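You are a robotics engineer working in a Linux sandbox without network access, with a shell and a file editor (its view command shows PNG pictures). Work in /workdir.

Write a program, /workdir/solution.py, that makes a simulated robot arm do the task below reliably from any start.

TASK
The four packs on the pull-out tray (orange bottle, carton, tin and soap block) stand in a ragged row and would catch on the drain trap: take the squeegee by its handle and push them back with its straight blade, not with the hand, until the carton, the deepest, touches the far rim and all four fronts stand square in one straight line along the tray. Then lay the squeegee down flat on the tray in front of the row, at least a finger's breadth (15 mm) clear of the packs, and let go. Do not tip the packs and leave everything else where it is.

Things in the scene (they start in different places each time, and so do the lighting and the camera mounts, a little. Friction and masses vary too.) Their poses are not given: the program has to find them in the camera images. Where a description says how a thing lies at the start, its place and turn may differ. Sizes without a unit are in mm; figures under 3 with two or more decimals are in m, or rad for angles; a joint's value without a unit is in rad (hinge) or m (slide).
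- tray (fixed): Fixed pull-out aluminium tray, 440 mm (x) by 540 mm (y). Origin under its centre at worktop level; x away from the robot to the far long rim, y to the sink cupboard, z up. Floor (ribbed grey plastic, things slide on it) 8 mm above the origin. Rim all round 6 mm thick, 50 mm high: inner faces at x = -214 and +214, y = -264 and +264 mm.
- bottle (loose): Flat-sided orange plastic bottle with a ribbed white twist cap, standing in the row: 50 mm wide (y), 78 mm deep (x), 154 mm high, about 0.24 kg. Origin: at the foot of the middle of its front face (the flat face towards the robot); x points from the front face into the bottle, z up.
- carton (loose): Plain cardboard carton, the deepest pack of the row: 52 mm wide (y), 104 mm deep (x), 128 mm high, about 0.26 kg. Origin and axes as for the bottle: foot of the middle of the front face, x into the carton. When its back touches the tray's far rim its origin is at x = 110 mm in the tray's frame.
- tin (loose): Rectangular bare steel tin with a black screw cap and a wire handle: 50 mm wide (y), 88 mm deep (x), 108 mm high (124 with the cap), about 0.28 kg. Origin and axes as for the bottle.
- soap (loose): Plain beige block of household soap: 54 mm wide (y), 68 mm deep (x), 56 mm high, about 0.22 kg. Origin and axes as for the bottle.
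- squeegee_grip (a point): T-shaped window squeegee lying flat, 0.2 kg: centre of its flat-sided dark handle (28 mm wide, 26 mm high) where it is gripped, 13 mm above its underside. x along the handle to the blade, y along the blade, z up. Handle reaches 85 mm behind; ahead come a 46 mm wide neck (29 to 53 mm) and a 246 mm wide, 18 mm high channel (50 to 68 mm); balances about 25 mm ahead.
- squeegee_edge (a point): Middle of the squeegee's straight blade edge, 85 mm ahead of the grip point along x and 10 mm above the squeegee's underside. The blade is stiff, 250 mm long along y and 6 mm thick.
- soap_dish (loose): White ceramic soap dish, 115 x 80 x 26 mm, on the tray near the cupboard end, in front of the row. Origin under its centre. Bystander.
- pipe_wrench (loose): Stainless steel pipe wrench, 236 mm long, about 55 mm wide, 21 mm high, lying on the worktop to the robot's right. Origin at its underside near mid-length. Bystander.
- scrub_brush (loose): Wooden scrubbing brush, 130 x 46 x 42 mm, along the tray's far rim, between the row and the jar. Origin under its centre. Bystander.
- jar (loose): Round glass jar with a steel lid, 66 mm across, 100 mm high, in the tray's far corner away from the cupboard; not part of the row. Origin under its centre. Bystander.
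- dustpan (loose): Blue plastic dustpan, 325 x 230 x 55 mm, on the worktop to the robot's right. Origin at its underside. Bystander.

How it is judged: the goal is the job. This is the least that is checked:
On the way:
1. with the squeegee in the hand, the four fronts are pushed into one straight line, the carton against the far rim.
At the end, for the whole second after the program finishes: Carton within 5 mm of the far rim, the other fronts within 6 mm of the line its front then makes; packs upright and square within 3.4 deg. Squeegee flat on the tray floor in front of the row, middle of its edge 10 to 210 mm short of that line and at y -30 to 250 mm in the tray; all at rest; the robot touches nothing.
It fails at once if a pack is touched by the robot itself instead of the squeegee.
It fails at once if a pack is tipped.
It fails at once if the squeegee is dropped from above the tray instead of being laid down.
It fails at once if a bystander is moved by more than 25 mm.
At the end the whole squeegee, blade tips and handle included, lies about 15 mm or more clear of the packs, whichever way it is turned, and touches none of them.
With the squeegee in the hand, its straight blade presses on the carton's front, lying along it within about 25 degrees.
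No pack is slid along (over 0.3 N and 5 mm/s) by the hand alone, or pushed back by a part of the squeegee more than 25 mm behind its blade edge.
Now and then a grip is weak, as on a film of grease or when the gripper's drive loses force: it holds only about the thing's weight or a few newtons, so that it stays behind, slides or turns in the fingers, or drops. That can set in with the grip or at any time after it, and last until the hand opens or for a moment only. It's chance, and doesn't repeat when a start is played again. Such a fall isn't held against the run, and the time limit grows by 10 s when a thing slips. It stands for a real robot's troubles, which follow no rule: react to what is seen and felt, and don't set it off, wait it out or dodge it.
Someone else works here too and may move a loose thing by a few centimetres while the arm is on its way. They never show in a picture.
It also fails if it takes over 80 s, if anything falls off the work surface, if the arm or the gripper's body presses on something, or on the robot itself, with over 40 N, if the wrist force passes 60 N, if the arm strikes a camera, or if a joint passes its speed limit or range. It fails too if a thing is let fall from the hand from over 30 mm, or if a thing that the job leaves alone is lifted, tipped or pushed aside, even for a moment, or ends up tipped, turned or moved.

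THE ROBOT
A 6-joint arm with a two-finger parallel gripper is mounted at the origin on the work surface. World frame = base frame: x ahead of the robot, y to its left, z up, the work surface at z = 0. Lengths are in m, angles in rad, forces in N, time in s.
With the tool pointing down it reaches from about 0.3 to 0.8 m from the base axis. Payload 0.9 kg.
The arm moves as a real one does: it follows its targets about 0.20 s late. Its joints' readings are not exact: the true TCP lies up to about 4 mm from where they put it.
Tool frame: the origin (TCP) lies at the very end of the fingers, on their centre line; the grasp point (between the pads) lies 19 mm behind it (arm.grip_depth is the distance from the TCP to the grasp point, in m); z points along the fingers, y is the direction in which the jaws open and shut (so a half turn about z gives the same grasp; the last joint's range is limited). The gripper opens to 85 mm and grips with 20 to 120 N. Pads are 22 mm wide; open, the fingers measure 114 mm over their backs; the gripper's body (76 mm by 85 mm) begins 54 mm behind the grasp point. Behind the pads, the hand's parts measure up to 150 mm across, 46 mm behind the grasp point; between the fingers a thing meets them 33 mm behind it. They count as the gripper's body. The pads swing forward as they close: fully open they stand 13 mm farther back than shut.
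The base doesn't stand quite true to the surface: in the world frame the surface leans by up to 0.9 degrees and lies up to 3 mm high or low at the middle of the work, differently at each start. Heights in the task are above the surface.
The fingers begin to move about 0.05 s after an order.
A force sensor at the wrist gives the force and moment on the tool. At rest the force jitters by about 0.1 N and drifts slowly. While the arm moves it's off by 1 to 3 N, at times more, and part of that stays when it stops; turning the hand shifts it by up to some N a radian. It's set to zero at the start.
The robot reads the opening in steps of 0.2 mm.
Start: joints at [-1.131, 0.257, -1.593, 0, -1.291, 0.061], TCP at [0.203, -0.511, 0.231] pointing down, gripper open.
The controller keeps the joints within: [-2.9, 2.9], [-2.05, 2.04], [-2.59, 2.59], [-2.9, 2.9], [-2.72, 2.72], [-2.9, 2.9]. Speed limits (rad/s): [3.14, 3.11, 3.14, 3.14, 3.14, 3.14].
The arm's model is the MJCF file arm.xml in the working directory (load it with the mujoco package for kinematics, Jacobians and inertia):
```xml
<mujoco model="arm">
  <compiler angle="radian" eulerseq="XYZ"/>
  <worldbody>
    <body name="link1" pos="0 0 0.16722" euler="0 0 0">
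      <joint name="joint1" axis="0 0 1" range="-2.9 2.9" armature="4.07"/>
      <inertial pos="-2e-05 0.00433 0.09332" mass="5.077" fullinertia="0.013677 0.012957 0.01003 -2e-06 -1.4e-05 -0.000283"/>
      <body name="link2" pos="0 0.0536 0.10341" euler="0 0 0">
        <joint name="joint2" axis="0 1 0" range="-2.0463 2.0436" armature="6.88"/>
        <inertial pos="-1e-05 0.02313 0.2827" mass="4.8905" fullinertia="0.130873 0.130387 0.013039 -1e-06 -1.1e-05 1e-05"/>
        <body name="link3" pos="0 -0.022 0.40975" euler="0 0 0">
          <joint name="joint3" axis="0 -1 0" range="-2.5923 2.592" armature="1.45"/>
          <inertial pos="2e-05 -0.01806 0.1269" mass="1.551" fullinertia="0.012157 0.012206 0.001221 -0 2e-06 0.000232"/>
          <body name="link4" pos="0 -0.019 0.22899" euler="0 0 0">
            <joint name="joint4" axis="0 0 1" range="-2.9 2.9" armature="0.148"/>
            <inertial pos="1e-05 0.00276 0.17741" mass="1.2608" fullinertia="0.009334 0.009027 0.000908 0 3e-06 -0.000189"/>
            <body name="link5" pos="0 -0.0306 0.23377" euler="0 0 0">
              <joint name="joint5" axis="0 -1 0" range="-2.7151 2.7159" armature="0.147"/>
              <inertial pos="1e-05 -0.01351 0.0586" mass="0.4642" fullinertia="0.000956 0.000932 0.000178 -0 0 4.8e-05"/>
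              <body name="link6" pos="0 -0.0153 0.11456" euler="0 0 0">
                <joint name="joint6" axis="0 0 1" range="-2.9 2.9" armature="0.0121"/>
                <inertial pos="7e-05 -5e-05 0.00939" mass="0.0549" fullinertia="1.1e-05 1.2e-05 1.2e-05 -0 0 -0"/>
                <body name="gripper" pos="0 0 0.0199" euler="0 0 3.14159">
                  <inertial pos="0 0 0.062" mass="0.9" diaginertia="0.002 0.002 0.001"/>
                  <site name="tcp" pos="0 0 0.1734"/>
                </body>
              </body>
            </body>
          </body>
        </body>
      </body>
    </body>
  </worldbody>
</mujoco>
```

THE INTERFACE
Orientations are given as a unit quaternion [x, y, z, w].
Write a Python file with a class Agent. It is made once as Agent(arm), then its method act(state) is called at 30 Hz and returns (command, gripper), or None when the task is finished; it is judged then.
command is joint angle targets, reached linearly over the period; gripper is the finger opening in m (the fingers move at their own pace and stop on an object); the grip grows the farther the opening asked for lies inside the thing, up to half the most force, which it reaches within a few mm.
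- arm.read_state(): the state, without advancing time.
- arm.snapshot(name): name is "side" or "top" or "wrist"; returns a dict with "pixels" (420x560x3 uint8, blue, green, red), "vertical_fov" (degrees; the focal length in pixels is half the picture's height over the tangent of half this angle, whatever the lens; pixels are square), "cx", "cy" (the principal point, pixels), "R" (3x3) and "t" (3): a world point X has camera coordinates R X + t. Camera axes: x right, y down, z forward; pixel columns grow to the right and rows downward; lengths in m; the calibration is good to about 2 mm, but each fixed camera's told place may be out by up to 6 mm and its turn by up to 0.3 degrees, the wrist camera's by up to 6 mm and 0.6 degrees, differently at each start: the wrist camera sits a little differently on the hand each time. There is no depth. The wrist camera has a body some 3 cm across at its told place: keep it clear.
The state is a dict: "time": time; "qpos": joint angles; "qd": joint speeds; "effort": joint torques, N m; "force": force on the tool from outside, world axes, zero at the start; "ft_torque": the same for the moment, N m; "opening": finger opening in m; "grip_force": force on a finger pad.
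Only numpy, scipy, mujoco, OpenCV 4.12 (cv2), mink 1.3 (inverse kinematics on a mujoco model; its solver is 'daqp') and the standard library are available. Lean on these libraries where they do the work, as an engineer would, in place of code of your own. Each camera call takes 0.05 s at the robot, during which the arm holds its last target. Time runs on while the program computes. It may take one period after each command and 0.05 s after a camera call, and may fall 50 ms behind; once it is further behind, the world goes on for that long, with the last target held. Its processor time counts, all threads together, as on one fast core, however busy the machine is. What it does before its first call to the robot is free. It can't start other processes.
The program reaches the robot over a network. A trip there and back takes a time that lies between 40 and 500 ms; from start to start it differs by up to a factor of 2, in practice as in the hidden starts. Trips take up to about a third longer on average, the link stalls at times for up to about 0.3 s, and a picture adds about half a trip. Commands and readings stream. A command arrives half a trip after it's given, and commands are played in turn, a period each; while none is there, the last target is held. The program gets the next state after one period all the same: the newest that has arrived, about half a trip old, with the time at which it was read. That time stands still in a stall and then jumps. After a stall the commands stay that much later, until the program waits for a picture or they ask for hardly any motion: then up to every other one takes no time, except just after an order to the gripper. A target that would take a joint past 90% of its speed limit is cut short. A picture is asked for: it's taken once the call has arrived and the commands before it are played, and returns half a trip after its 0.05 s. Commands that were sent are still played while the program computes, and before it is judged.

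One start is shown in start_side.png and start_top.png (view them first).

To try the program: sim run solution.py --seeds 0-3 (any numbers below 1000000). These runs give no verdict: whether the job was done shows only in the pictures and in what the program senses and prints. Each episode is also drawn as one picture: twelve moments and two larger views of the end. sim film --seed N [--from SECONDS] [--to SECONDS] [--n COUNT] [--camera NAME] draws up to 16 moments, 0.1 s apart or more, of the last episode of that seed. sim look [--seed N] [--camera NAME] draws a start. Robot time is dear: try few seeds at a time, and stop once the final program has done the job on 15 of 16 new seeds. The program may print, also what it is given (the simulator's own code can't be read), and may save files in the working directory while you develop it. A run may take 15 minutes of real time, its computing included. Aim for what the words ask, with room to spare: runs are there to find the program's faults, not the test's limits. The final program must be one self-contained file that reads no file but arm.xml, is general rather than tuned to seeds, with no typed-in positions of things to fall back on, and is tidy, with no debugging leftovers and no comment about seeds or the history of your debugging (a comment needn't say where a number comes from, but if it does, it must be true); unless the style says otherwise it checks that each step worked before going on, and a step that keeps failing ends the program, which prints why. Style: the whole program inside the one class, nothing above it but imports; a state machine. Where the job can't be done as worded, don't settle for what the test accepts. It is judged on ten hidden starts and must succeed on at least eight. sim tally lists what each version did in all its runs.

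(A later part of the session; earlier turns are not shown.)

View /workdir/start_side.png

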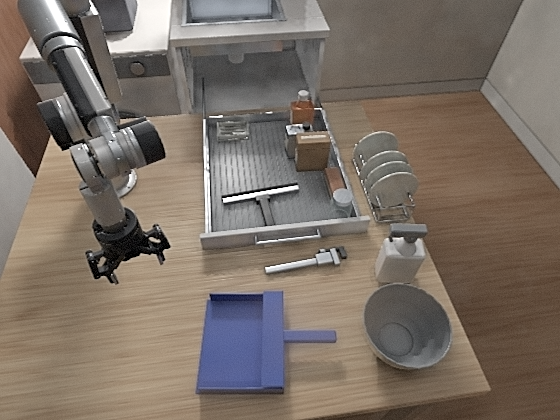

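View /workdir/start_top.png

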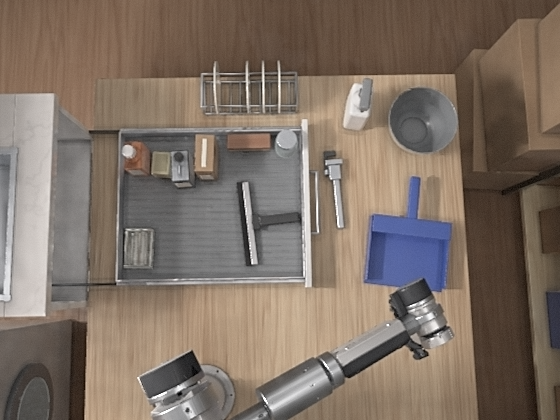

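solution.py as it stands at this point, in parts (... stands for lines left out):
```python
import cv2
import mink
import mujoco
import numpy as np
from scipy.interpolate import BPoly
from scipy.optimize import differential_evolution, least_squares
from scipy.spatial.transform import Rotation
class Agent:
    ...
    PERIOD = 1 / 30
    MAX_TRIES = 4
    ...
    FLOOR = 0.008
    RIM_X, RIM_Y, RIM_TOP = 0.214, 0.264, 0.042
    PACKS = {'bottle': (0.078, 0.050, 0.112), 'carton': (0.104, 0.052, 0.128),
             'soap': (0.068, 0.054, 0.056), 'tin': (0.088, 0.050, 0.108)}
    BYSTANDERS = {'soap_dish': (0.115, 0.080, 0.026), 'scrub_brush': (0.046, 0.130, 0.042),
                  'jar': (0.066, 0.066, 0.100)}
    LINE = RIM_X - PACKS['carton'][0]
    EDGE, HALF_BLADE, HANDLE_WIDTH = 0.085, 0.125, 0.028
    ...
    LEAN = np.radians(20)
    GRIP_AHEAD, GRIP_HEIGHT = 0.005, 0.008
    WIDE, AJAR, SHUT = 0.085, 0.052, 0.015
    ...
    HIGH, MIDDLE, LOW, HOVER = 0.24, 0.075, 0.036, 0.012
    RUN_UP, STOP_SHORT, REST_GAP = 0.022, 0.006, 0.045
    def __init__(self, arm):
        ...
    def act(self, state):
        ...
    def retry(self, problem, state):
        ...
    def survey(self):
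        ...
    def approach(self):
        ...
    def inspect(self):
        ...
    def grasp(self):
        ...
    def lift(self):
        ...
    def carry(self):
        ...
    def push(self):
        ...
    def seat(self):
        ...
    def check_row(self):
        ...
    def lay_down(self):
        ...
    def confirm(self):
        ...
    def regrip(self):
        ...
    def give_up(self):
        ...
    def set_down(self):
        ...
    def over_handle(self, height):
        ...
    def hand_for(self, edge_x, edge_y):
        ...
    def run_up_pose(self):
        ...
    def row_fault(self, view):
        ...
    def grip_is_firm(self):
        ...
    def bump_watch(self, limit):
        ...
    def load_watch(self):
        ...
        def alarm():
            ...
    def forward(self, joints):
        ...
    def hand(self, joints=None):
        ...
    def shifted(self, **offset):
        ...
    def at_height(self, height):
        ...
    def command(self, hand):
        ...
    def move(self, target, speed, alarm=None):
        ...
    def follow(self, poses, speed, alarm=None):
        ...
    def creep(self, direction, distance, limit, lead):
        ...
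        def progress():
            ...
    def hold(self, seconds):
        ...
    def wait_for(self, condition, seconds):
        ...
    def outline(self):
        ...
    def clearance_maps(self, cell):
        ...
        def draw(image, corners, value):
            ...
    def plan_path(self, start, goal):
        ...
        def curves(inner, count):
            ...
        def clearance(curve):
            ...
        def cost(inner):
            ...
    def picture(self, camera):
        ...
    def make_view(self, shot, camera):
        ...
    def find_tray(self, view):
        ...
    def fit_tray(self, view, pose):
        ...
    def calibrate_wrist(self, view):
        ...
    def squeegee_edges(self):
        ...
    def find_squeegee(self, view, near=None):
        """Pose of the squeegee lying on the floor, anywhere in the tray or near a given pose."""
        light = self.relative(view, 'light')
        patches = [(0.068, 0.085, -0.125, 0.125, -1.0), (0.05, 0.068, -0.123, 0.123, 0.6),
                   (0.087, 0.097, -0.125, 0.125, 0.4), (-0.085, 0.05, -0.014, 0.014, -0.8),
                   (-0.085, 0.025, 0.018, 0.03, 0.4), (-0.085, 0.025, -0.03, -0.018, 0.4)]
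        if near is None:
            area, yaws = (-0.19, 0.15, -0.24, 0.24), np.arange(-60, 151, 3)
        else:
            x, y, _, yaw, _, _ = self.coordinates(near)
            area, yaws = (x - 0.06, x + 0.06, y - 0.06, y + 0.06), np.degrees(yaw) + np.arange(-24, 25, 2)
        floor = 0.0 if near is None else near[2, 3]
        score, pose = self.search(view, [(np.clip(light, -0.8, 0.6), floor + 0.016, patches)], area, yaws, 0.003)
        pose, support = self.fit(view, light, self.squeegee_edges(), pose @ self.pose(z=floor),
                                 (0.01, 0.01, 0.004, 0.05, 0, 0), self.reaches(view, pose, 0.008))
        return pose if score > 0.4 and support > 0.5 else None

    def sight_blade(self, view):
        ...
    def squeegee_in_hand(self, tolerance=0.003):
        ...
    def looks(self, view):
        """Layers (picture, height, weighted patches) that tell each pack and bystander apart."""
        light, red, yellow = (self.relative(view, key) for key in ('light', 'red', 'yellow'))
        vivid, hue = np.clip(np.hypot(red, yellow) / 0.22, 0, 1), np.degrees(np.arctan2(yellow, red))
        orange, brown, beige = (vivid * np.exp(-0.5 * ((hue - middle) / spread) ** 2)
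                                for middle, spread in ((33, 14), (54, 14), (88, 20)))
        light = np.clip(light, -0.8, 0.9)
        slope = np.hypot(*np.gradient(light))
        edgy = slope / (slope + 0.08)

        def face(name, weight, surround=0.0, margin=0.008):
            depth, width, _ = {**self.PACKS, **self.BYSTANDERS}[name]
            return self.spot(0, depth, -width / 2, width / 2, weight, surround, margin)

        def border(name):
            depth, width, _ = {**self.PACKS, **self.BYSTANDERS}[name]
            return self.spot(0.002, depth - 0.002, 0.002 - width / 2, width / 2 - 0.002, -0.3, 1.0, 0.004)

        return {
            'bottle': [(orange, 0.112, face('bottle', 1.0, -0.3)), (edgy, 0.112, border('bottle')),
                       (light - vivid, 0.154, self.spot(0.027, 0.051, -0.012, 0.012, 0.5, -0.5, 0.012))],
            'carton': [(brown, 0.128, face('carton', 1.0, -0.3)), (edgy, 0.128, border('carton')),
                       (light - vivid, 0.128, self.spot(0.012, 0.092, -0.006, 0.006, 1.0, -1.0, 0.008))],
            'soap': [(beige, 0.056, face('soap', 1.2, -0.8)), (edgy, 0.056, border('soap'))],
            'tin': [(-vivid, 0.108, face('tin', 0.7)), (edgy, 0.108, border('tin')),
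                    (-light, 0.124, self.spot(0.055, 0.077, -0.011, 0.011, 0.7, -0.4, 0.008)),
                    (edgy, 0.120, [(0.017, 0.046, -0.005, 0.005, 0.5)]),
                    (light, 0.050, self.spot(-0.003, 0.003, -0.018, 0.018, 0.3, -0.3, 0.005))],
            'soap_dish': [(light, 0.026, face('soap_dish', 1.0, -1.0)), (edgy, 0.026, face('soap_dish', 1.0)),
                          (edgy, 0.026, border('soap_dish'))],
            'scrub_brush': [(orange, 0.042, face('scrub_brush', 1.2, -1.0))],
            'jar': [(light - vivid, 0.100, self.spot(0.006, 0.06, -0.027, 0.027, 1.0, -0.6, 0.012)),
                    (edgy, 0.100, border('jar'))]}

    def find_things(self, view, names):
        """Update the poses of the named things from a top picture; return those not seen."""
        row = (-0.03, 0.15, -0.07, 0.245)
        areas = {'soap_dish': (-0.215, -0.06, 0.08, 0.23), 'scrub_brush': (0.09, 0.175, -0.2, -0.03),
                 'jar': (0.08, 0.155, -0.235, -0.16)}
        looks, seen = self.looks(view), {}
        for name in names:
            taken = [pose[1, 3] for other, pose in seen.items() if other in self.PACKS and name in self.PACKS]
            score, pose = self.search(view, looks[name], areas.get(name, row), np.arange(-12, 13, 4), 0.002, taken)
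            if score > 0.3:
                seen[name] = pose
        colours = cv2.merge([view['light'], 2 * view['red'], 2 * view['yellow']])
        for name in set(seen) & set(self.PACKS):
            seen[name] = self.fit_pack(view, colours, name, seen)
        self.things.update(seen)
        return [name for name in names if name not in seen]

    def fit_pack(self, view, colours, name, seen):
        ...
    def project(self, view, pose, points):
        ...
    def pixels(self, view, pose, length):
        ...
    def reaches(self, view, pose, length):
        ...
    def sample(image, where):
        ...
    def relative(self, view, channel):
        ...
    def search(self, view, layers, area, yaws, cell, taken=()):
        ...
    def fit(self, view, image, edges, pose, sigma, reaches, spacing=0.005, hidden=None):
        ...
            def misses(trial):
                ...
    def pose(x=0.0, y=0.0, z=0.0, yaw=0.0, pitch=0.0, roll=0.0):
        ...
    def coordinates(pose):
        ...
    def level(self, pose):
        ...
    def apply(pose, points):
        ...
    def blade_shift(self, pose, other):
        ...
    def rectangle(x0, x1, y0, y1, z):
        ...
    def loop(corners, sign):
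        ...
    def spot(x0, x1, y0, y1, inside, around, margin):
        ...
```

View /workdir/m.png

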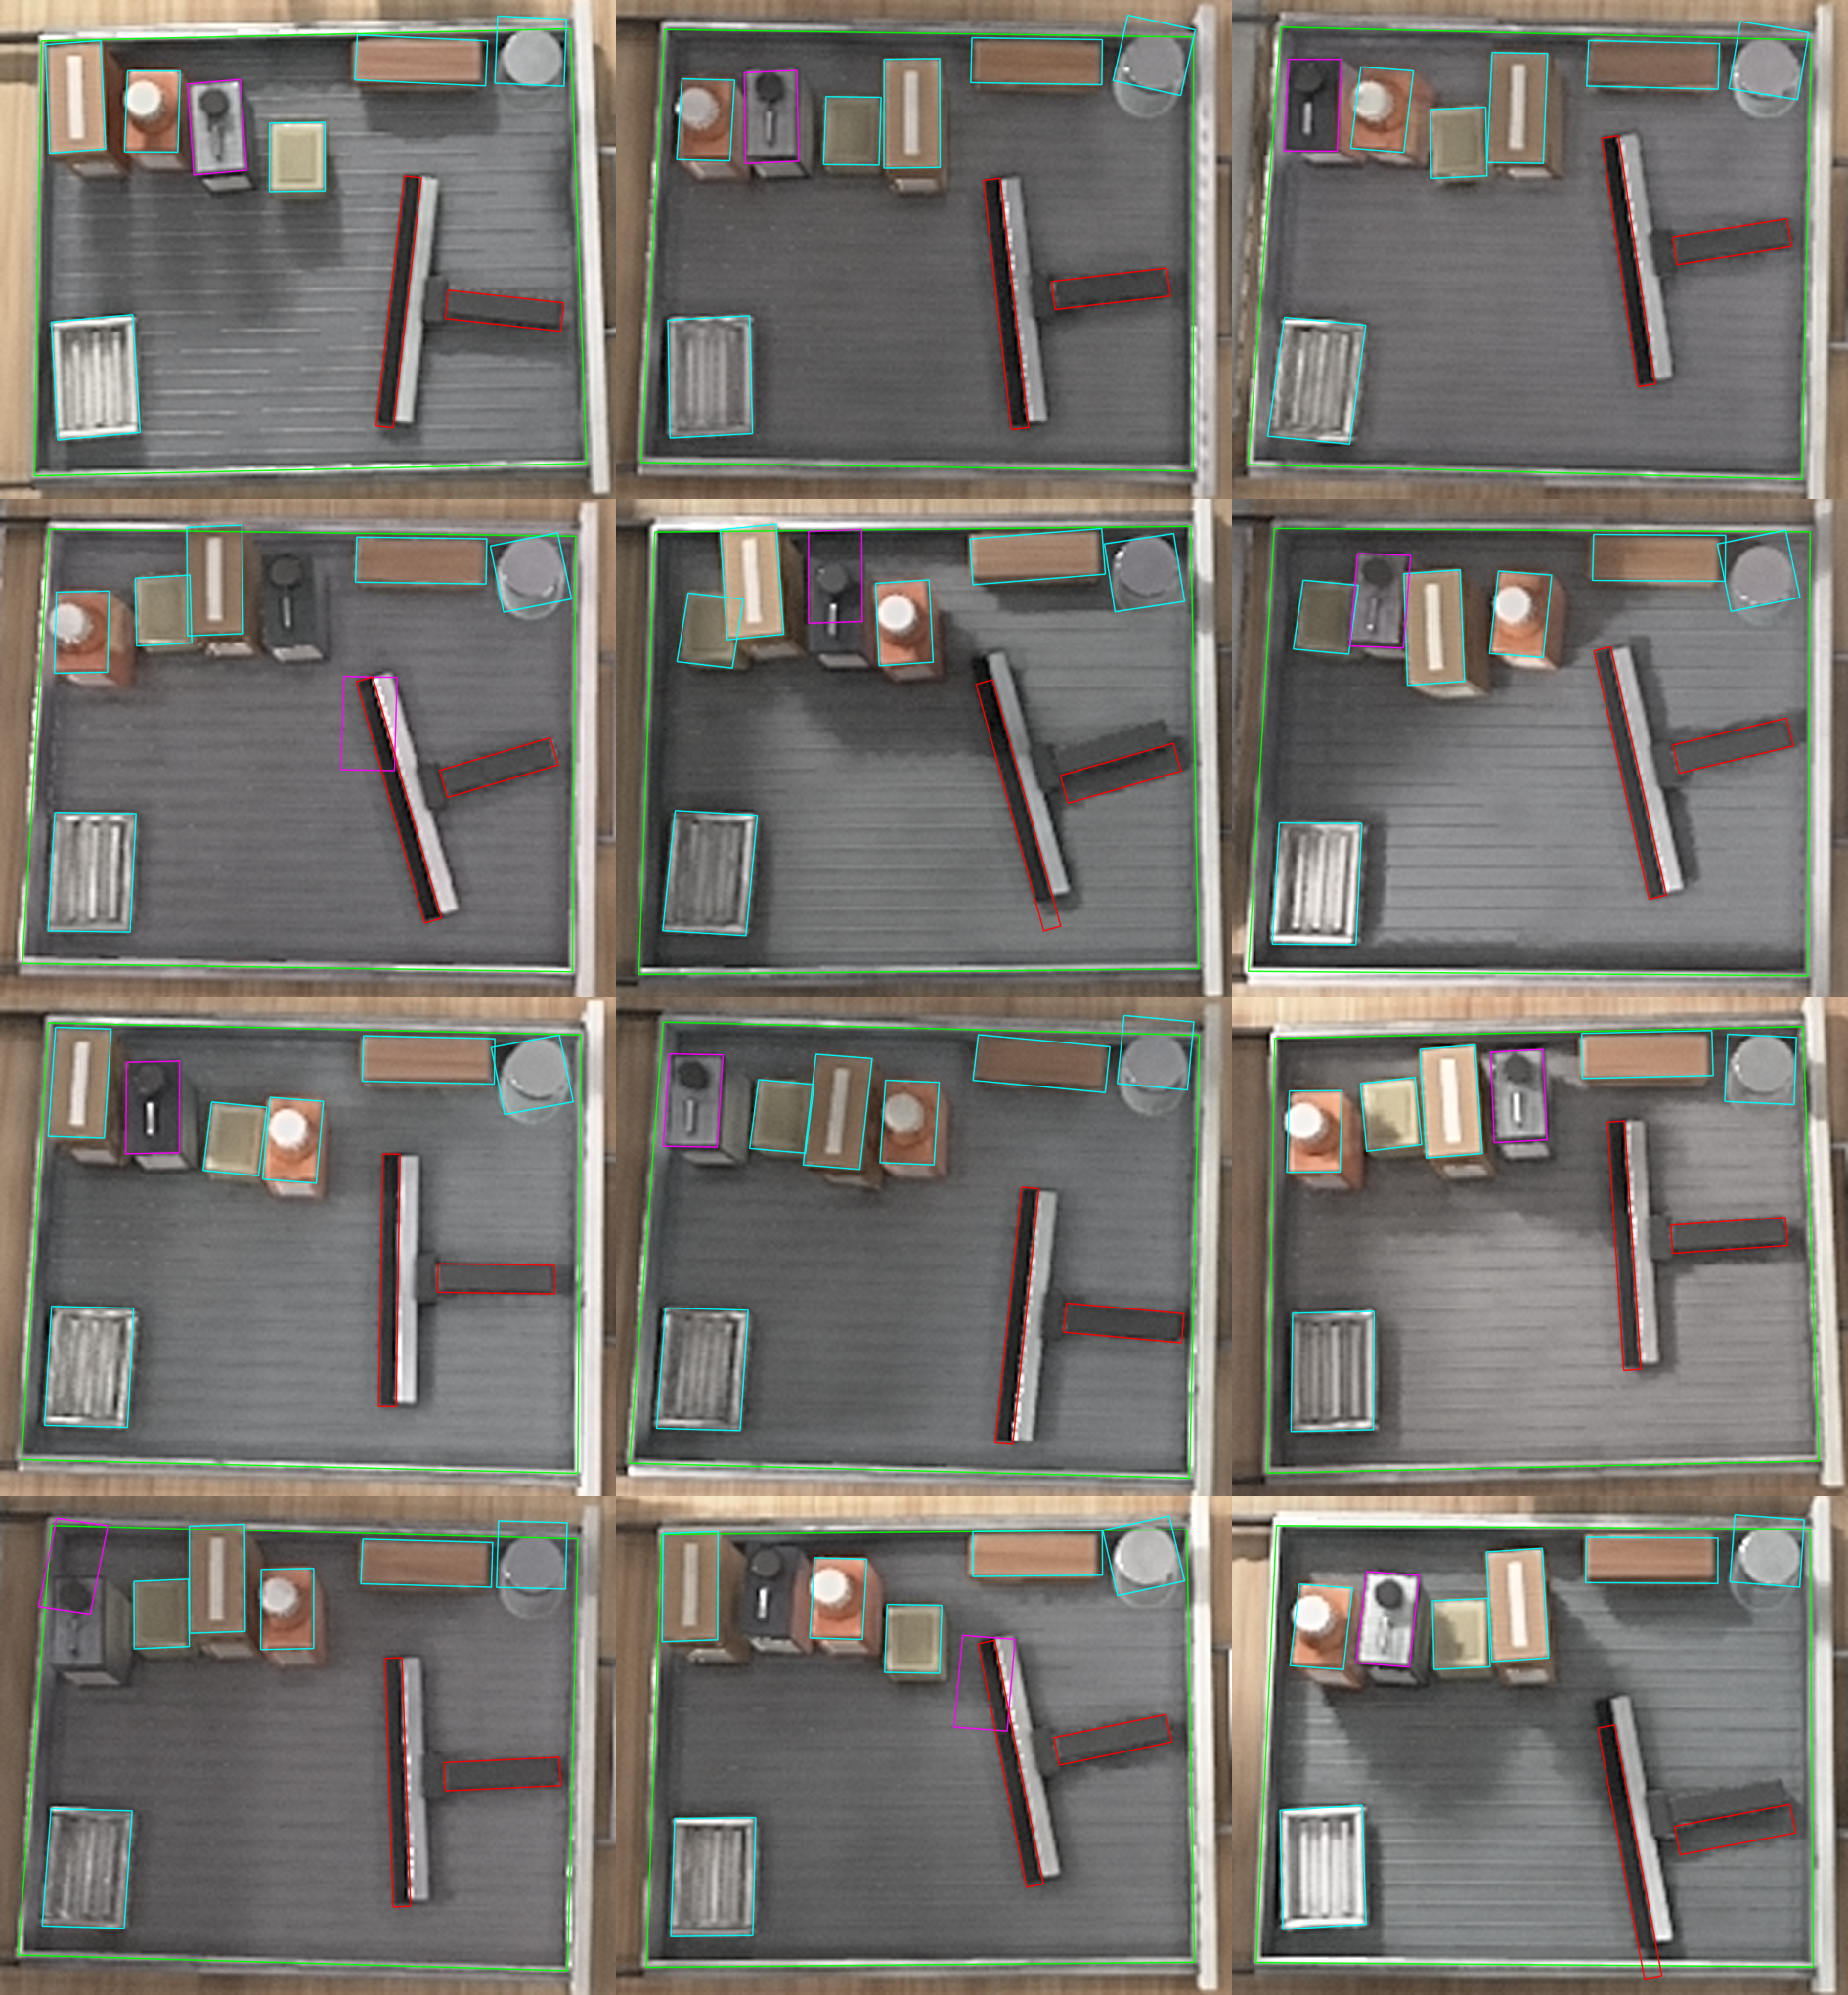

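```bash
cd /workdir; python3 - <<'E'
s=open('solution.py').read()
s=s.replace("""        patches = [(0.068, 0.085, -0.125, 0.125, -1.0), (0.05, 0.068, -0.123, 0.123, 0.6),
                   (0.087, 0.097, -0.125, 0.125, 0.4), (-0.085, 0.05, -0.014, 0.014, -0.8),
                   (-0.085, 0.025, 0.018, 0.03, 0.4), (-0.085, 0.025, -0.03, -0.018, 0.4)]
""","""        patches = [(0.068, 0.085, -0.125, 0.125, -1.0), (0.05, 0.068, -0.123, 0.123, 0.6),
                   (0.087, 0.097, -0.125, 0.125, 0.4), (-0.085, 0.05, -0.014, 0.014, -0.4),
                   (-0.085, 0.025, 0.018, 0.03, 0.2), (-0.085, 0.025, -0.03, -0.018, 0.2)]
        for side in (1, -1):
            for y, weight in ((0.117, 0.15), (0.133, -0.15)):
                span = side * y - 0.008, side * y + 0.008
                patches += [(0.05, 0.068, *span, weight), (0.068, 0.085, *span, -weight)]
""")
s=s.replace("""        edgy = slope / (slope + 0.08)
""","""        edgy = slope / (slope + 0.08)
        glint = cv2.morphologyEx(light, cv2.MORPH_TOPHAT, np.ones((7, 7), np.uint8))
        glint /= glint + 0.25
""")
s=s.replace("""            'tin': [(-vivid, 0.108, face('tin', 0.7)), (edgy, 0.108, border('tin')),
                    (-light, 0.124, self.spot(0.055, 0.077, -0.011, 0.011, 0.7, -0.4, 0.008)),
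                    (edgy, 0.120, [(0.017, 0.046, -0.005, 0.005, 0.5)]),
                    (light, 0.050, self.spot(-0.003, 0.003, -0.018, 0.018, 0.3, -0.3, 0.005))],
""","""            'tin': [(-vivid, 0.108, face('tin', 0.5)), (edgy, 0.108, border('tin')),
                    (-light, 0.124, self.spot(0.055, 0.077, -0.011, 0.011, 0.5, -0.3, 0.008)),
                    (glint, 0.124, [(0.055, 0.077, -0.011, 0.011, -0.5)]),
                    (glint, 0.120, self.spot(0.019, 0.044, -0.002, 0.002, 0.8, -0.5, 0.008)),
                    (glint, 0.052, self.spot(-0.003, 0.003, -0.018, 0.018, 1.0, -0.5, 0.008))],
""")
s=s.replace("row = (-0.03, 0.15, -0.07, 0.245)","row = (0.0, 0.14, -0.05, 0.24)")
open('solution.py','w').write(s)
E
export OMP_NUM_THREADS=1 OPENBLAS_NUM_THREADS=1; python3 t_top.py 1 12; cp m.png m1.png; python3 t_top.py 13 24; cp m.png m2.png;  python3 t_top.py 25 36; cp m.png m3.png
```

View /workdir/m2.png

View /workdir/m3.png

```text
1 [0.67, 1.04, 1.7, 1.86, 1.12, 1.23, 1.72, 0.72, 0.85] [0.98, 0.97, 1.0, 1.0, 1.0, 1.0] [] [0.07 0.34 0.38] [(85, 141, -2), (84, 206, 3), (54, 9, -1), (64, 76, 4), (-178, 206, 4)]
2 [0.73, 1.05, 1.57, 1.96, 0.9, 1.22, 1.59, 0.59, 0.81] [0.98, 0.94, 0.95, 1.0, 0.88, 0.99] [] [0.11 0.24 0.52] [(67, 202, -1), (60, 5, 2), (76, 71, 0), (67, 138, 3), (-187, 201, 4)]
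3 [0.67, 1.11, 1.4, 1.96, 1.01, 1.39, 1.38, 0.66, 0.73] [0.98, 0.99, 0.98, 0.91, 1.0, 1.0] [] [0.11 0.35 0.33] [(81, 142, -3), (70, 9, 0), (66, 76, 3), (80, 205, 1), (-190, 213, -4)]
4 [0.72, 1.22, 1.4, 1.99, 0.98, 1.16, 1.56, 0.65, 0.7] [0.96, 0.97, 0.91, 1.0, 1.0, 1.0] [] [0.07 0.26 0.36] [(59, 203, 2), (94, 75, 3), (96, 138, 5), (88, 8, 4), (-183, 206, 0)]
5 [0.56, 0.97, 1.58, 1.88, 0.81, 1.24, 1.6, 0.66, 0.53] [0.98, 0.96, 0.99, 1.0, 0.98, 0.99] [] [0.09 0.35 0.41] [(69, 5, 3), (93, 141, 5), (79, 207, -7), (79, 73, -1), (-176, 208, -4)]
6 [0.59, 0.88, 1.68, 2.04, 0.98, 1.11, 1.8, 0.54, 0.47] [0.98, 0.93, 0.99, 0.96, 1.0, 0.88] [] [0.08 0.3  0.41] [(79, 8, -4), (50, 78, 4), (89, 207, -5), (86, 140, -3), (-189, 208, 0)]
7 [0.67, 1.11, 1.57, 1.88, 0.86, 1.25, 1.66, 0.73, 0.71] [0.98, 0.95, 1.0, 1.0, 1.0, 0.99] [] [0.1  0.36 0.52] [(48, 13, -3), (82, 210, 0), (64, 75, -4), (72, 142, 3), (-181, 208, 0)]
8 [0.6, 1.18, 1.5, 1.86, 0.85, 1.32, 1.5, 0.78, 0.77] [0.99, 0.94, 0.98, 1.0, 0.89, 1.0] [] [0.1  0.36 0.42] [(67, 5, -1), (59, 71, -3), (86, 139, -3), (78, 207, 1), (-181, 206, 0)]
9 [0.71, 0.94, 1.63, 1.86, 1.06, 1.46, 1.65, 0.59, 0.61] [0.99, 0.96, 0.98, 1.0, 0.99, 0.92] [] [0.11 0.25 0.25] [(65, 208, -1), (75, 73, 3), (97, 141, 6), (91, 13, 2), (-175, 206, 0)]
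10 [0.68, 0.9, 1.56, 1.85, 0.98, 1.0, 1.39, 0.64, 0.65] [0.95, 0.94, 0.98, 1.0, 1.0, 0.8] [] [0.07 0.28 0.31] [(78, 9, 4), (88, 72, 3), (88, 141, 4), (56, 221, -9), (-185, 208, 0)]
11 [0.67, 1.05, 1.57, 1.69, 1.05, 1.15, 1.59, 0.56, 0.89] [0.98, 0.85, 1.0, 0.9, 0.99, 0.92] [] [0.09 0.37 0.43] [(93, 74, -2), (89, 208, 1), (69, 9, -2), (97, 146, -8), (-185, 206, 0)]
12 [0.59, 0.99, 1.63, 1.77, 0.83, 1.23, 1.9, 0.66, 0.87] [0.98, 0.93, 1.0, 1.0, 1.0, 1.0] [] [0.1  0.36 0.35] [(57, 202, -4), (63, 11, 5), (69, 74, 3), (61, 142, -5), (-180, 204, 4)]
13 [0.58, 0.91, 1.55, 1.87, 1.09, 1.02, 1.73, 0.64, 0.55] [0.96, 0.9, 1.0, 0.99, 1.0, 0.99] [] [0.08 0.27 0.26] [(85, 204, 6), (79, 7, -1), (87, 137, 6), (62, 77, -4), (-175, 204, 0)]
14 [0.49, 0.94, 1.66, 1.91, 0.81, 1.03, 1.43, 0.64, 0.64] [0.91, 0.9, 1.0, 0.99, 1.0, 1.0] [] [0.07 0.23 0.25] [(55, 10, -4), (93, 141, -3), (74, 205, -2), (50, 77, 0), (-179, 204, 0)]
15 [0.6, 0.92, 1.54, 1.86, 1.03, 1.14, 1.7, 0.59, 0.76] [0.97, 0.96, 1.0, 1.0, 0.68, 1.0] [] [0.06 0.23 0.24] [(48, 142, 4), (86, 77, 4), (83, 9, 6), (105, 215, 5), (-185, 212, 0)]
16 [0.68, 1.09, 1.52, 1.85, 0.8, 1.21, 1.58, 0.66, 0.68] [0.94, 0.93, 1.0, 0.97, 0.8, 0.72] [] [0.07 0.23 0.27] [(90, 14, 2), (59, 79, 2), (91, 170, 2), (103, 214, 1), (-179, 208, 0)]
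17 [0.54, 0.98, 1.58, 1.91, 0.95, 1.2, 1.53, 0.67, 0.54] [0.98, 0.89, 0.93, 0.99, 0.96, 1.0] [] [0.07 0.27 0.27] [(70, 202, -4), (75, 10, 2), (68, 78, -3), (80, 142, -1), (-183, 206, 0)]
18 [0.62, 1.02, 1.56, 1.78, 1.04, 1.22, 1.46, 0.47, 0.67] [0.89, 0.9, 1.0, 0.94, 1.0, 0.92] [] [0.07 0.24 0.27] [(79, 10, -4), (94, 138, 4), (76, 208, -1), (64, 78, 2), (-181, 202, 4)]
19 [0.65, 0.96, 1.45, 1.89, 0.95, 1.16, 1.41, 0.61, 0.49] [0.96, 0.88, 0.99, 0.91, 0.96, 1.0] [] [0.08 0.37 0.61] [(76, 206, 6), (95, 75, 1), (83, 141, -3), (84, 10, 0), (-183, 208, 0)]
20 [0.6, 1.0, 1.63, 2.04, 1.13, 1.33, 1.79, 0.74, 0.78] [0.94, 0.94, 1.0, 1.0, 1.0, 1.0] [] [0.08 0.33 0.42] [(49, 139, -1), (78, 71, -4), (53, 11, -1), (64, 203, -6), (-175, 204, 0)]
21 [0.42, 0.83, 1.66, 1.35, 1.03, 1.14, 1.33, 0.63, 0.49] [0.96, 0.94, 0.91, 0.99, 0.99, 1.0] [] [0.09 0.41 0.37] [(90, 139, 2), (96, 204, -3), (60, 76, 0), (72, 5, -4), (-182, 210, -4)]
22 [0.48, 0.94, 1.47, 1.95, 1.14, 1.34, 1.94, 0.74, 0.66] [0.98, 0.93, 0.99, 0.98, 0.99, 1.0] [] [0.07 0.32 0.43] [(57, 144, -1), (89, 13, -2), (67, 208, -3), (76, 73, -5), (-182, 214, -4)]
23 [0.73, 1.12, 1.66, 1.94, 1.07, 0.95, 1.67, 0.64, 0.45] [0.96, 0.93, 1.0, 0.98, 1.0, 1.0] [] [0.11 0.43 0.47] [(76, 206, -1), (57, 7, 0), (68, 75, 0), (62, 139, 2), (-180, 206, 4)]
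24 [0.67, 1.09, 1.58, 1.89, 0.9, 1.17, 1.48, 0.5, 0.56] [0.98, 0.94, 1.0, 1.0, 1.0, 0.85] [] [0.11 0.39 0.49] [(80, 74, 2), (91, 7, -5), (86, 141, 1), (67, 205, -2), (-183, 208, 0)]
25 [0.57, 0.87, 1.47, 1.85, 1.05, 1.03, 1.73, 0.52, 0.59] [0.93, 0.9, 0.93, 0.95, 0.75, 1.0] [] [0.11 0.35 0.41] [(85, 82, -9), (97, 13, 3), (57, 141, -3), (106, 220, 1), (-183, 208, 0)]
26 [0.65, 1.01, 1.55, 2.0, 1.07, 1.19, 1.52, 0.48, 0.51] [0.97, 0.9, 0.91, 1.0, 1.0, 1.0] [] [0.09 0.32 0.35] [(70, 72, -3), (77, 6, 0), (65, 209, 3), (58, 138, 4), (-181, 204, 0)]
27 [0.71, 1.03, 1.59, 1.91, 0.96, 1.35, 1.53, 0.65, 0.7] [0.98, 0.98, 0.78, 1.0, 1.0, 0.94] [] [0.09 0.32 0.44] [(46, 7, 2), (67, 73, 4), (85, 205, 6), (61, 139, -2), (-175, 204, 0)]
28 [0.66, 1.09, 1.53, 1.74, 0.99, 0.97, 1.36, 0.64, 0.75] [0.99, 0.92, 1.0, 0.98, 0.98, 1.0] [] [0.1  0.33 0.38] [(61, 79, 0), (77, 204, -4), (89, 10, 0), (96, 140, 2), (-176, 206, 4)]
29 [0.59, 1.14, 1.59, 1.95, 0.98, 1.21, 1.6, 0.58, 0.65] [0.98, 0.94, 1.0, 0.99, 0.97, 0.99] [] [0.1  0.31 0.28] [(83, 78, -4), (78, 141, 4), (51, 210, -3), (65, 13, -2), (-187, 206, 0)]
30 [0.58, 0.96, 1.54, 1.9, 1.03, 1.15, 1.6, 0.62, 0.73] [0.98, 0.94, 0.99, 1.0, 0.86, 1.0] [] [0.08 0.29 0.37] [(70, 142, 1), (66, 8, -1), (62, 75, 2), (107, 223, -1), (-185, 206, 0)]
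31 [0.74, 1.06, 1.65, 2.03, 1.1, 1.3, 1.57, 0.64, 0.84] [0.94, 0.86, 0.95, 1.0, 0.99, 0.95] [] [0.09 0.3  0.26] [(81, 4, -1), (96, 70, 4), (80, 204, 0), (72, 138, 0), (-183, 210, 0)]
32 [0.49, 1.28, 1.77, 1.78, 0.92, 1.07, 1.48, 0.69, 0.6] [0.93, 0.94, 0.93, 0.95, 1.0, 0.96] [] [0.07 0.24 0.25] [(67, 140, 0), (51, 205, 5), (94, 8, 9), (64, 76, -4), (-184, 204, 4)]
33 [0.53, 1.06, 1.63, 1.87, 0.98, 1.05, 1.46, 0.63, 0.58] [0.98, 0.91, 1.0, 0.98, 0.95, 1.0] [] [0.09 0.34 0.49] [(81, 10, 0), (59, 73, -2), (48, 143, -5), (69, 205, 1), (-188, 205, 4)]
34 [0.69, 0.85, 1.6, 1.9, 1.05, 1.06, 1.44, 0.69, 0.61] [0.96, 0.88, 1.0, 0.99, 1.0, 1.0] [] [0.1  0.34 0.41] [(90, 75, 1), (91, 143, -3), (91, 13, -3), (69, 210, -7), (-181, 206, 0)]
35 [0.4, 0.92, 1.38, 1.83, 0.99, 1.19, 1.46, 0.66, 0.59] [0.98, 0.85, 1.0, 0.99, 1.0, 1.0] [] [0.11 0.34 0.46] [(74, 205, 2), (88, 74, -1), (68, 12, -3), (49, 139, 0), (-186, 208, -4)]
36 [0.41, 1.01, 1.6, 1.66, 0.89, 1.12, 1.5, 0.75, 0.52] [0.94, 0.94, 1.0, 0.99, 0.99, 0.99] [] [0.11 0.34 0.37] [(73, 8, -4), (62, 205, 5), (59, 137, 3), (65, 72, 0), (-187, 204, 0)]
```

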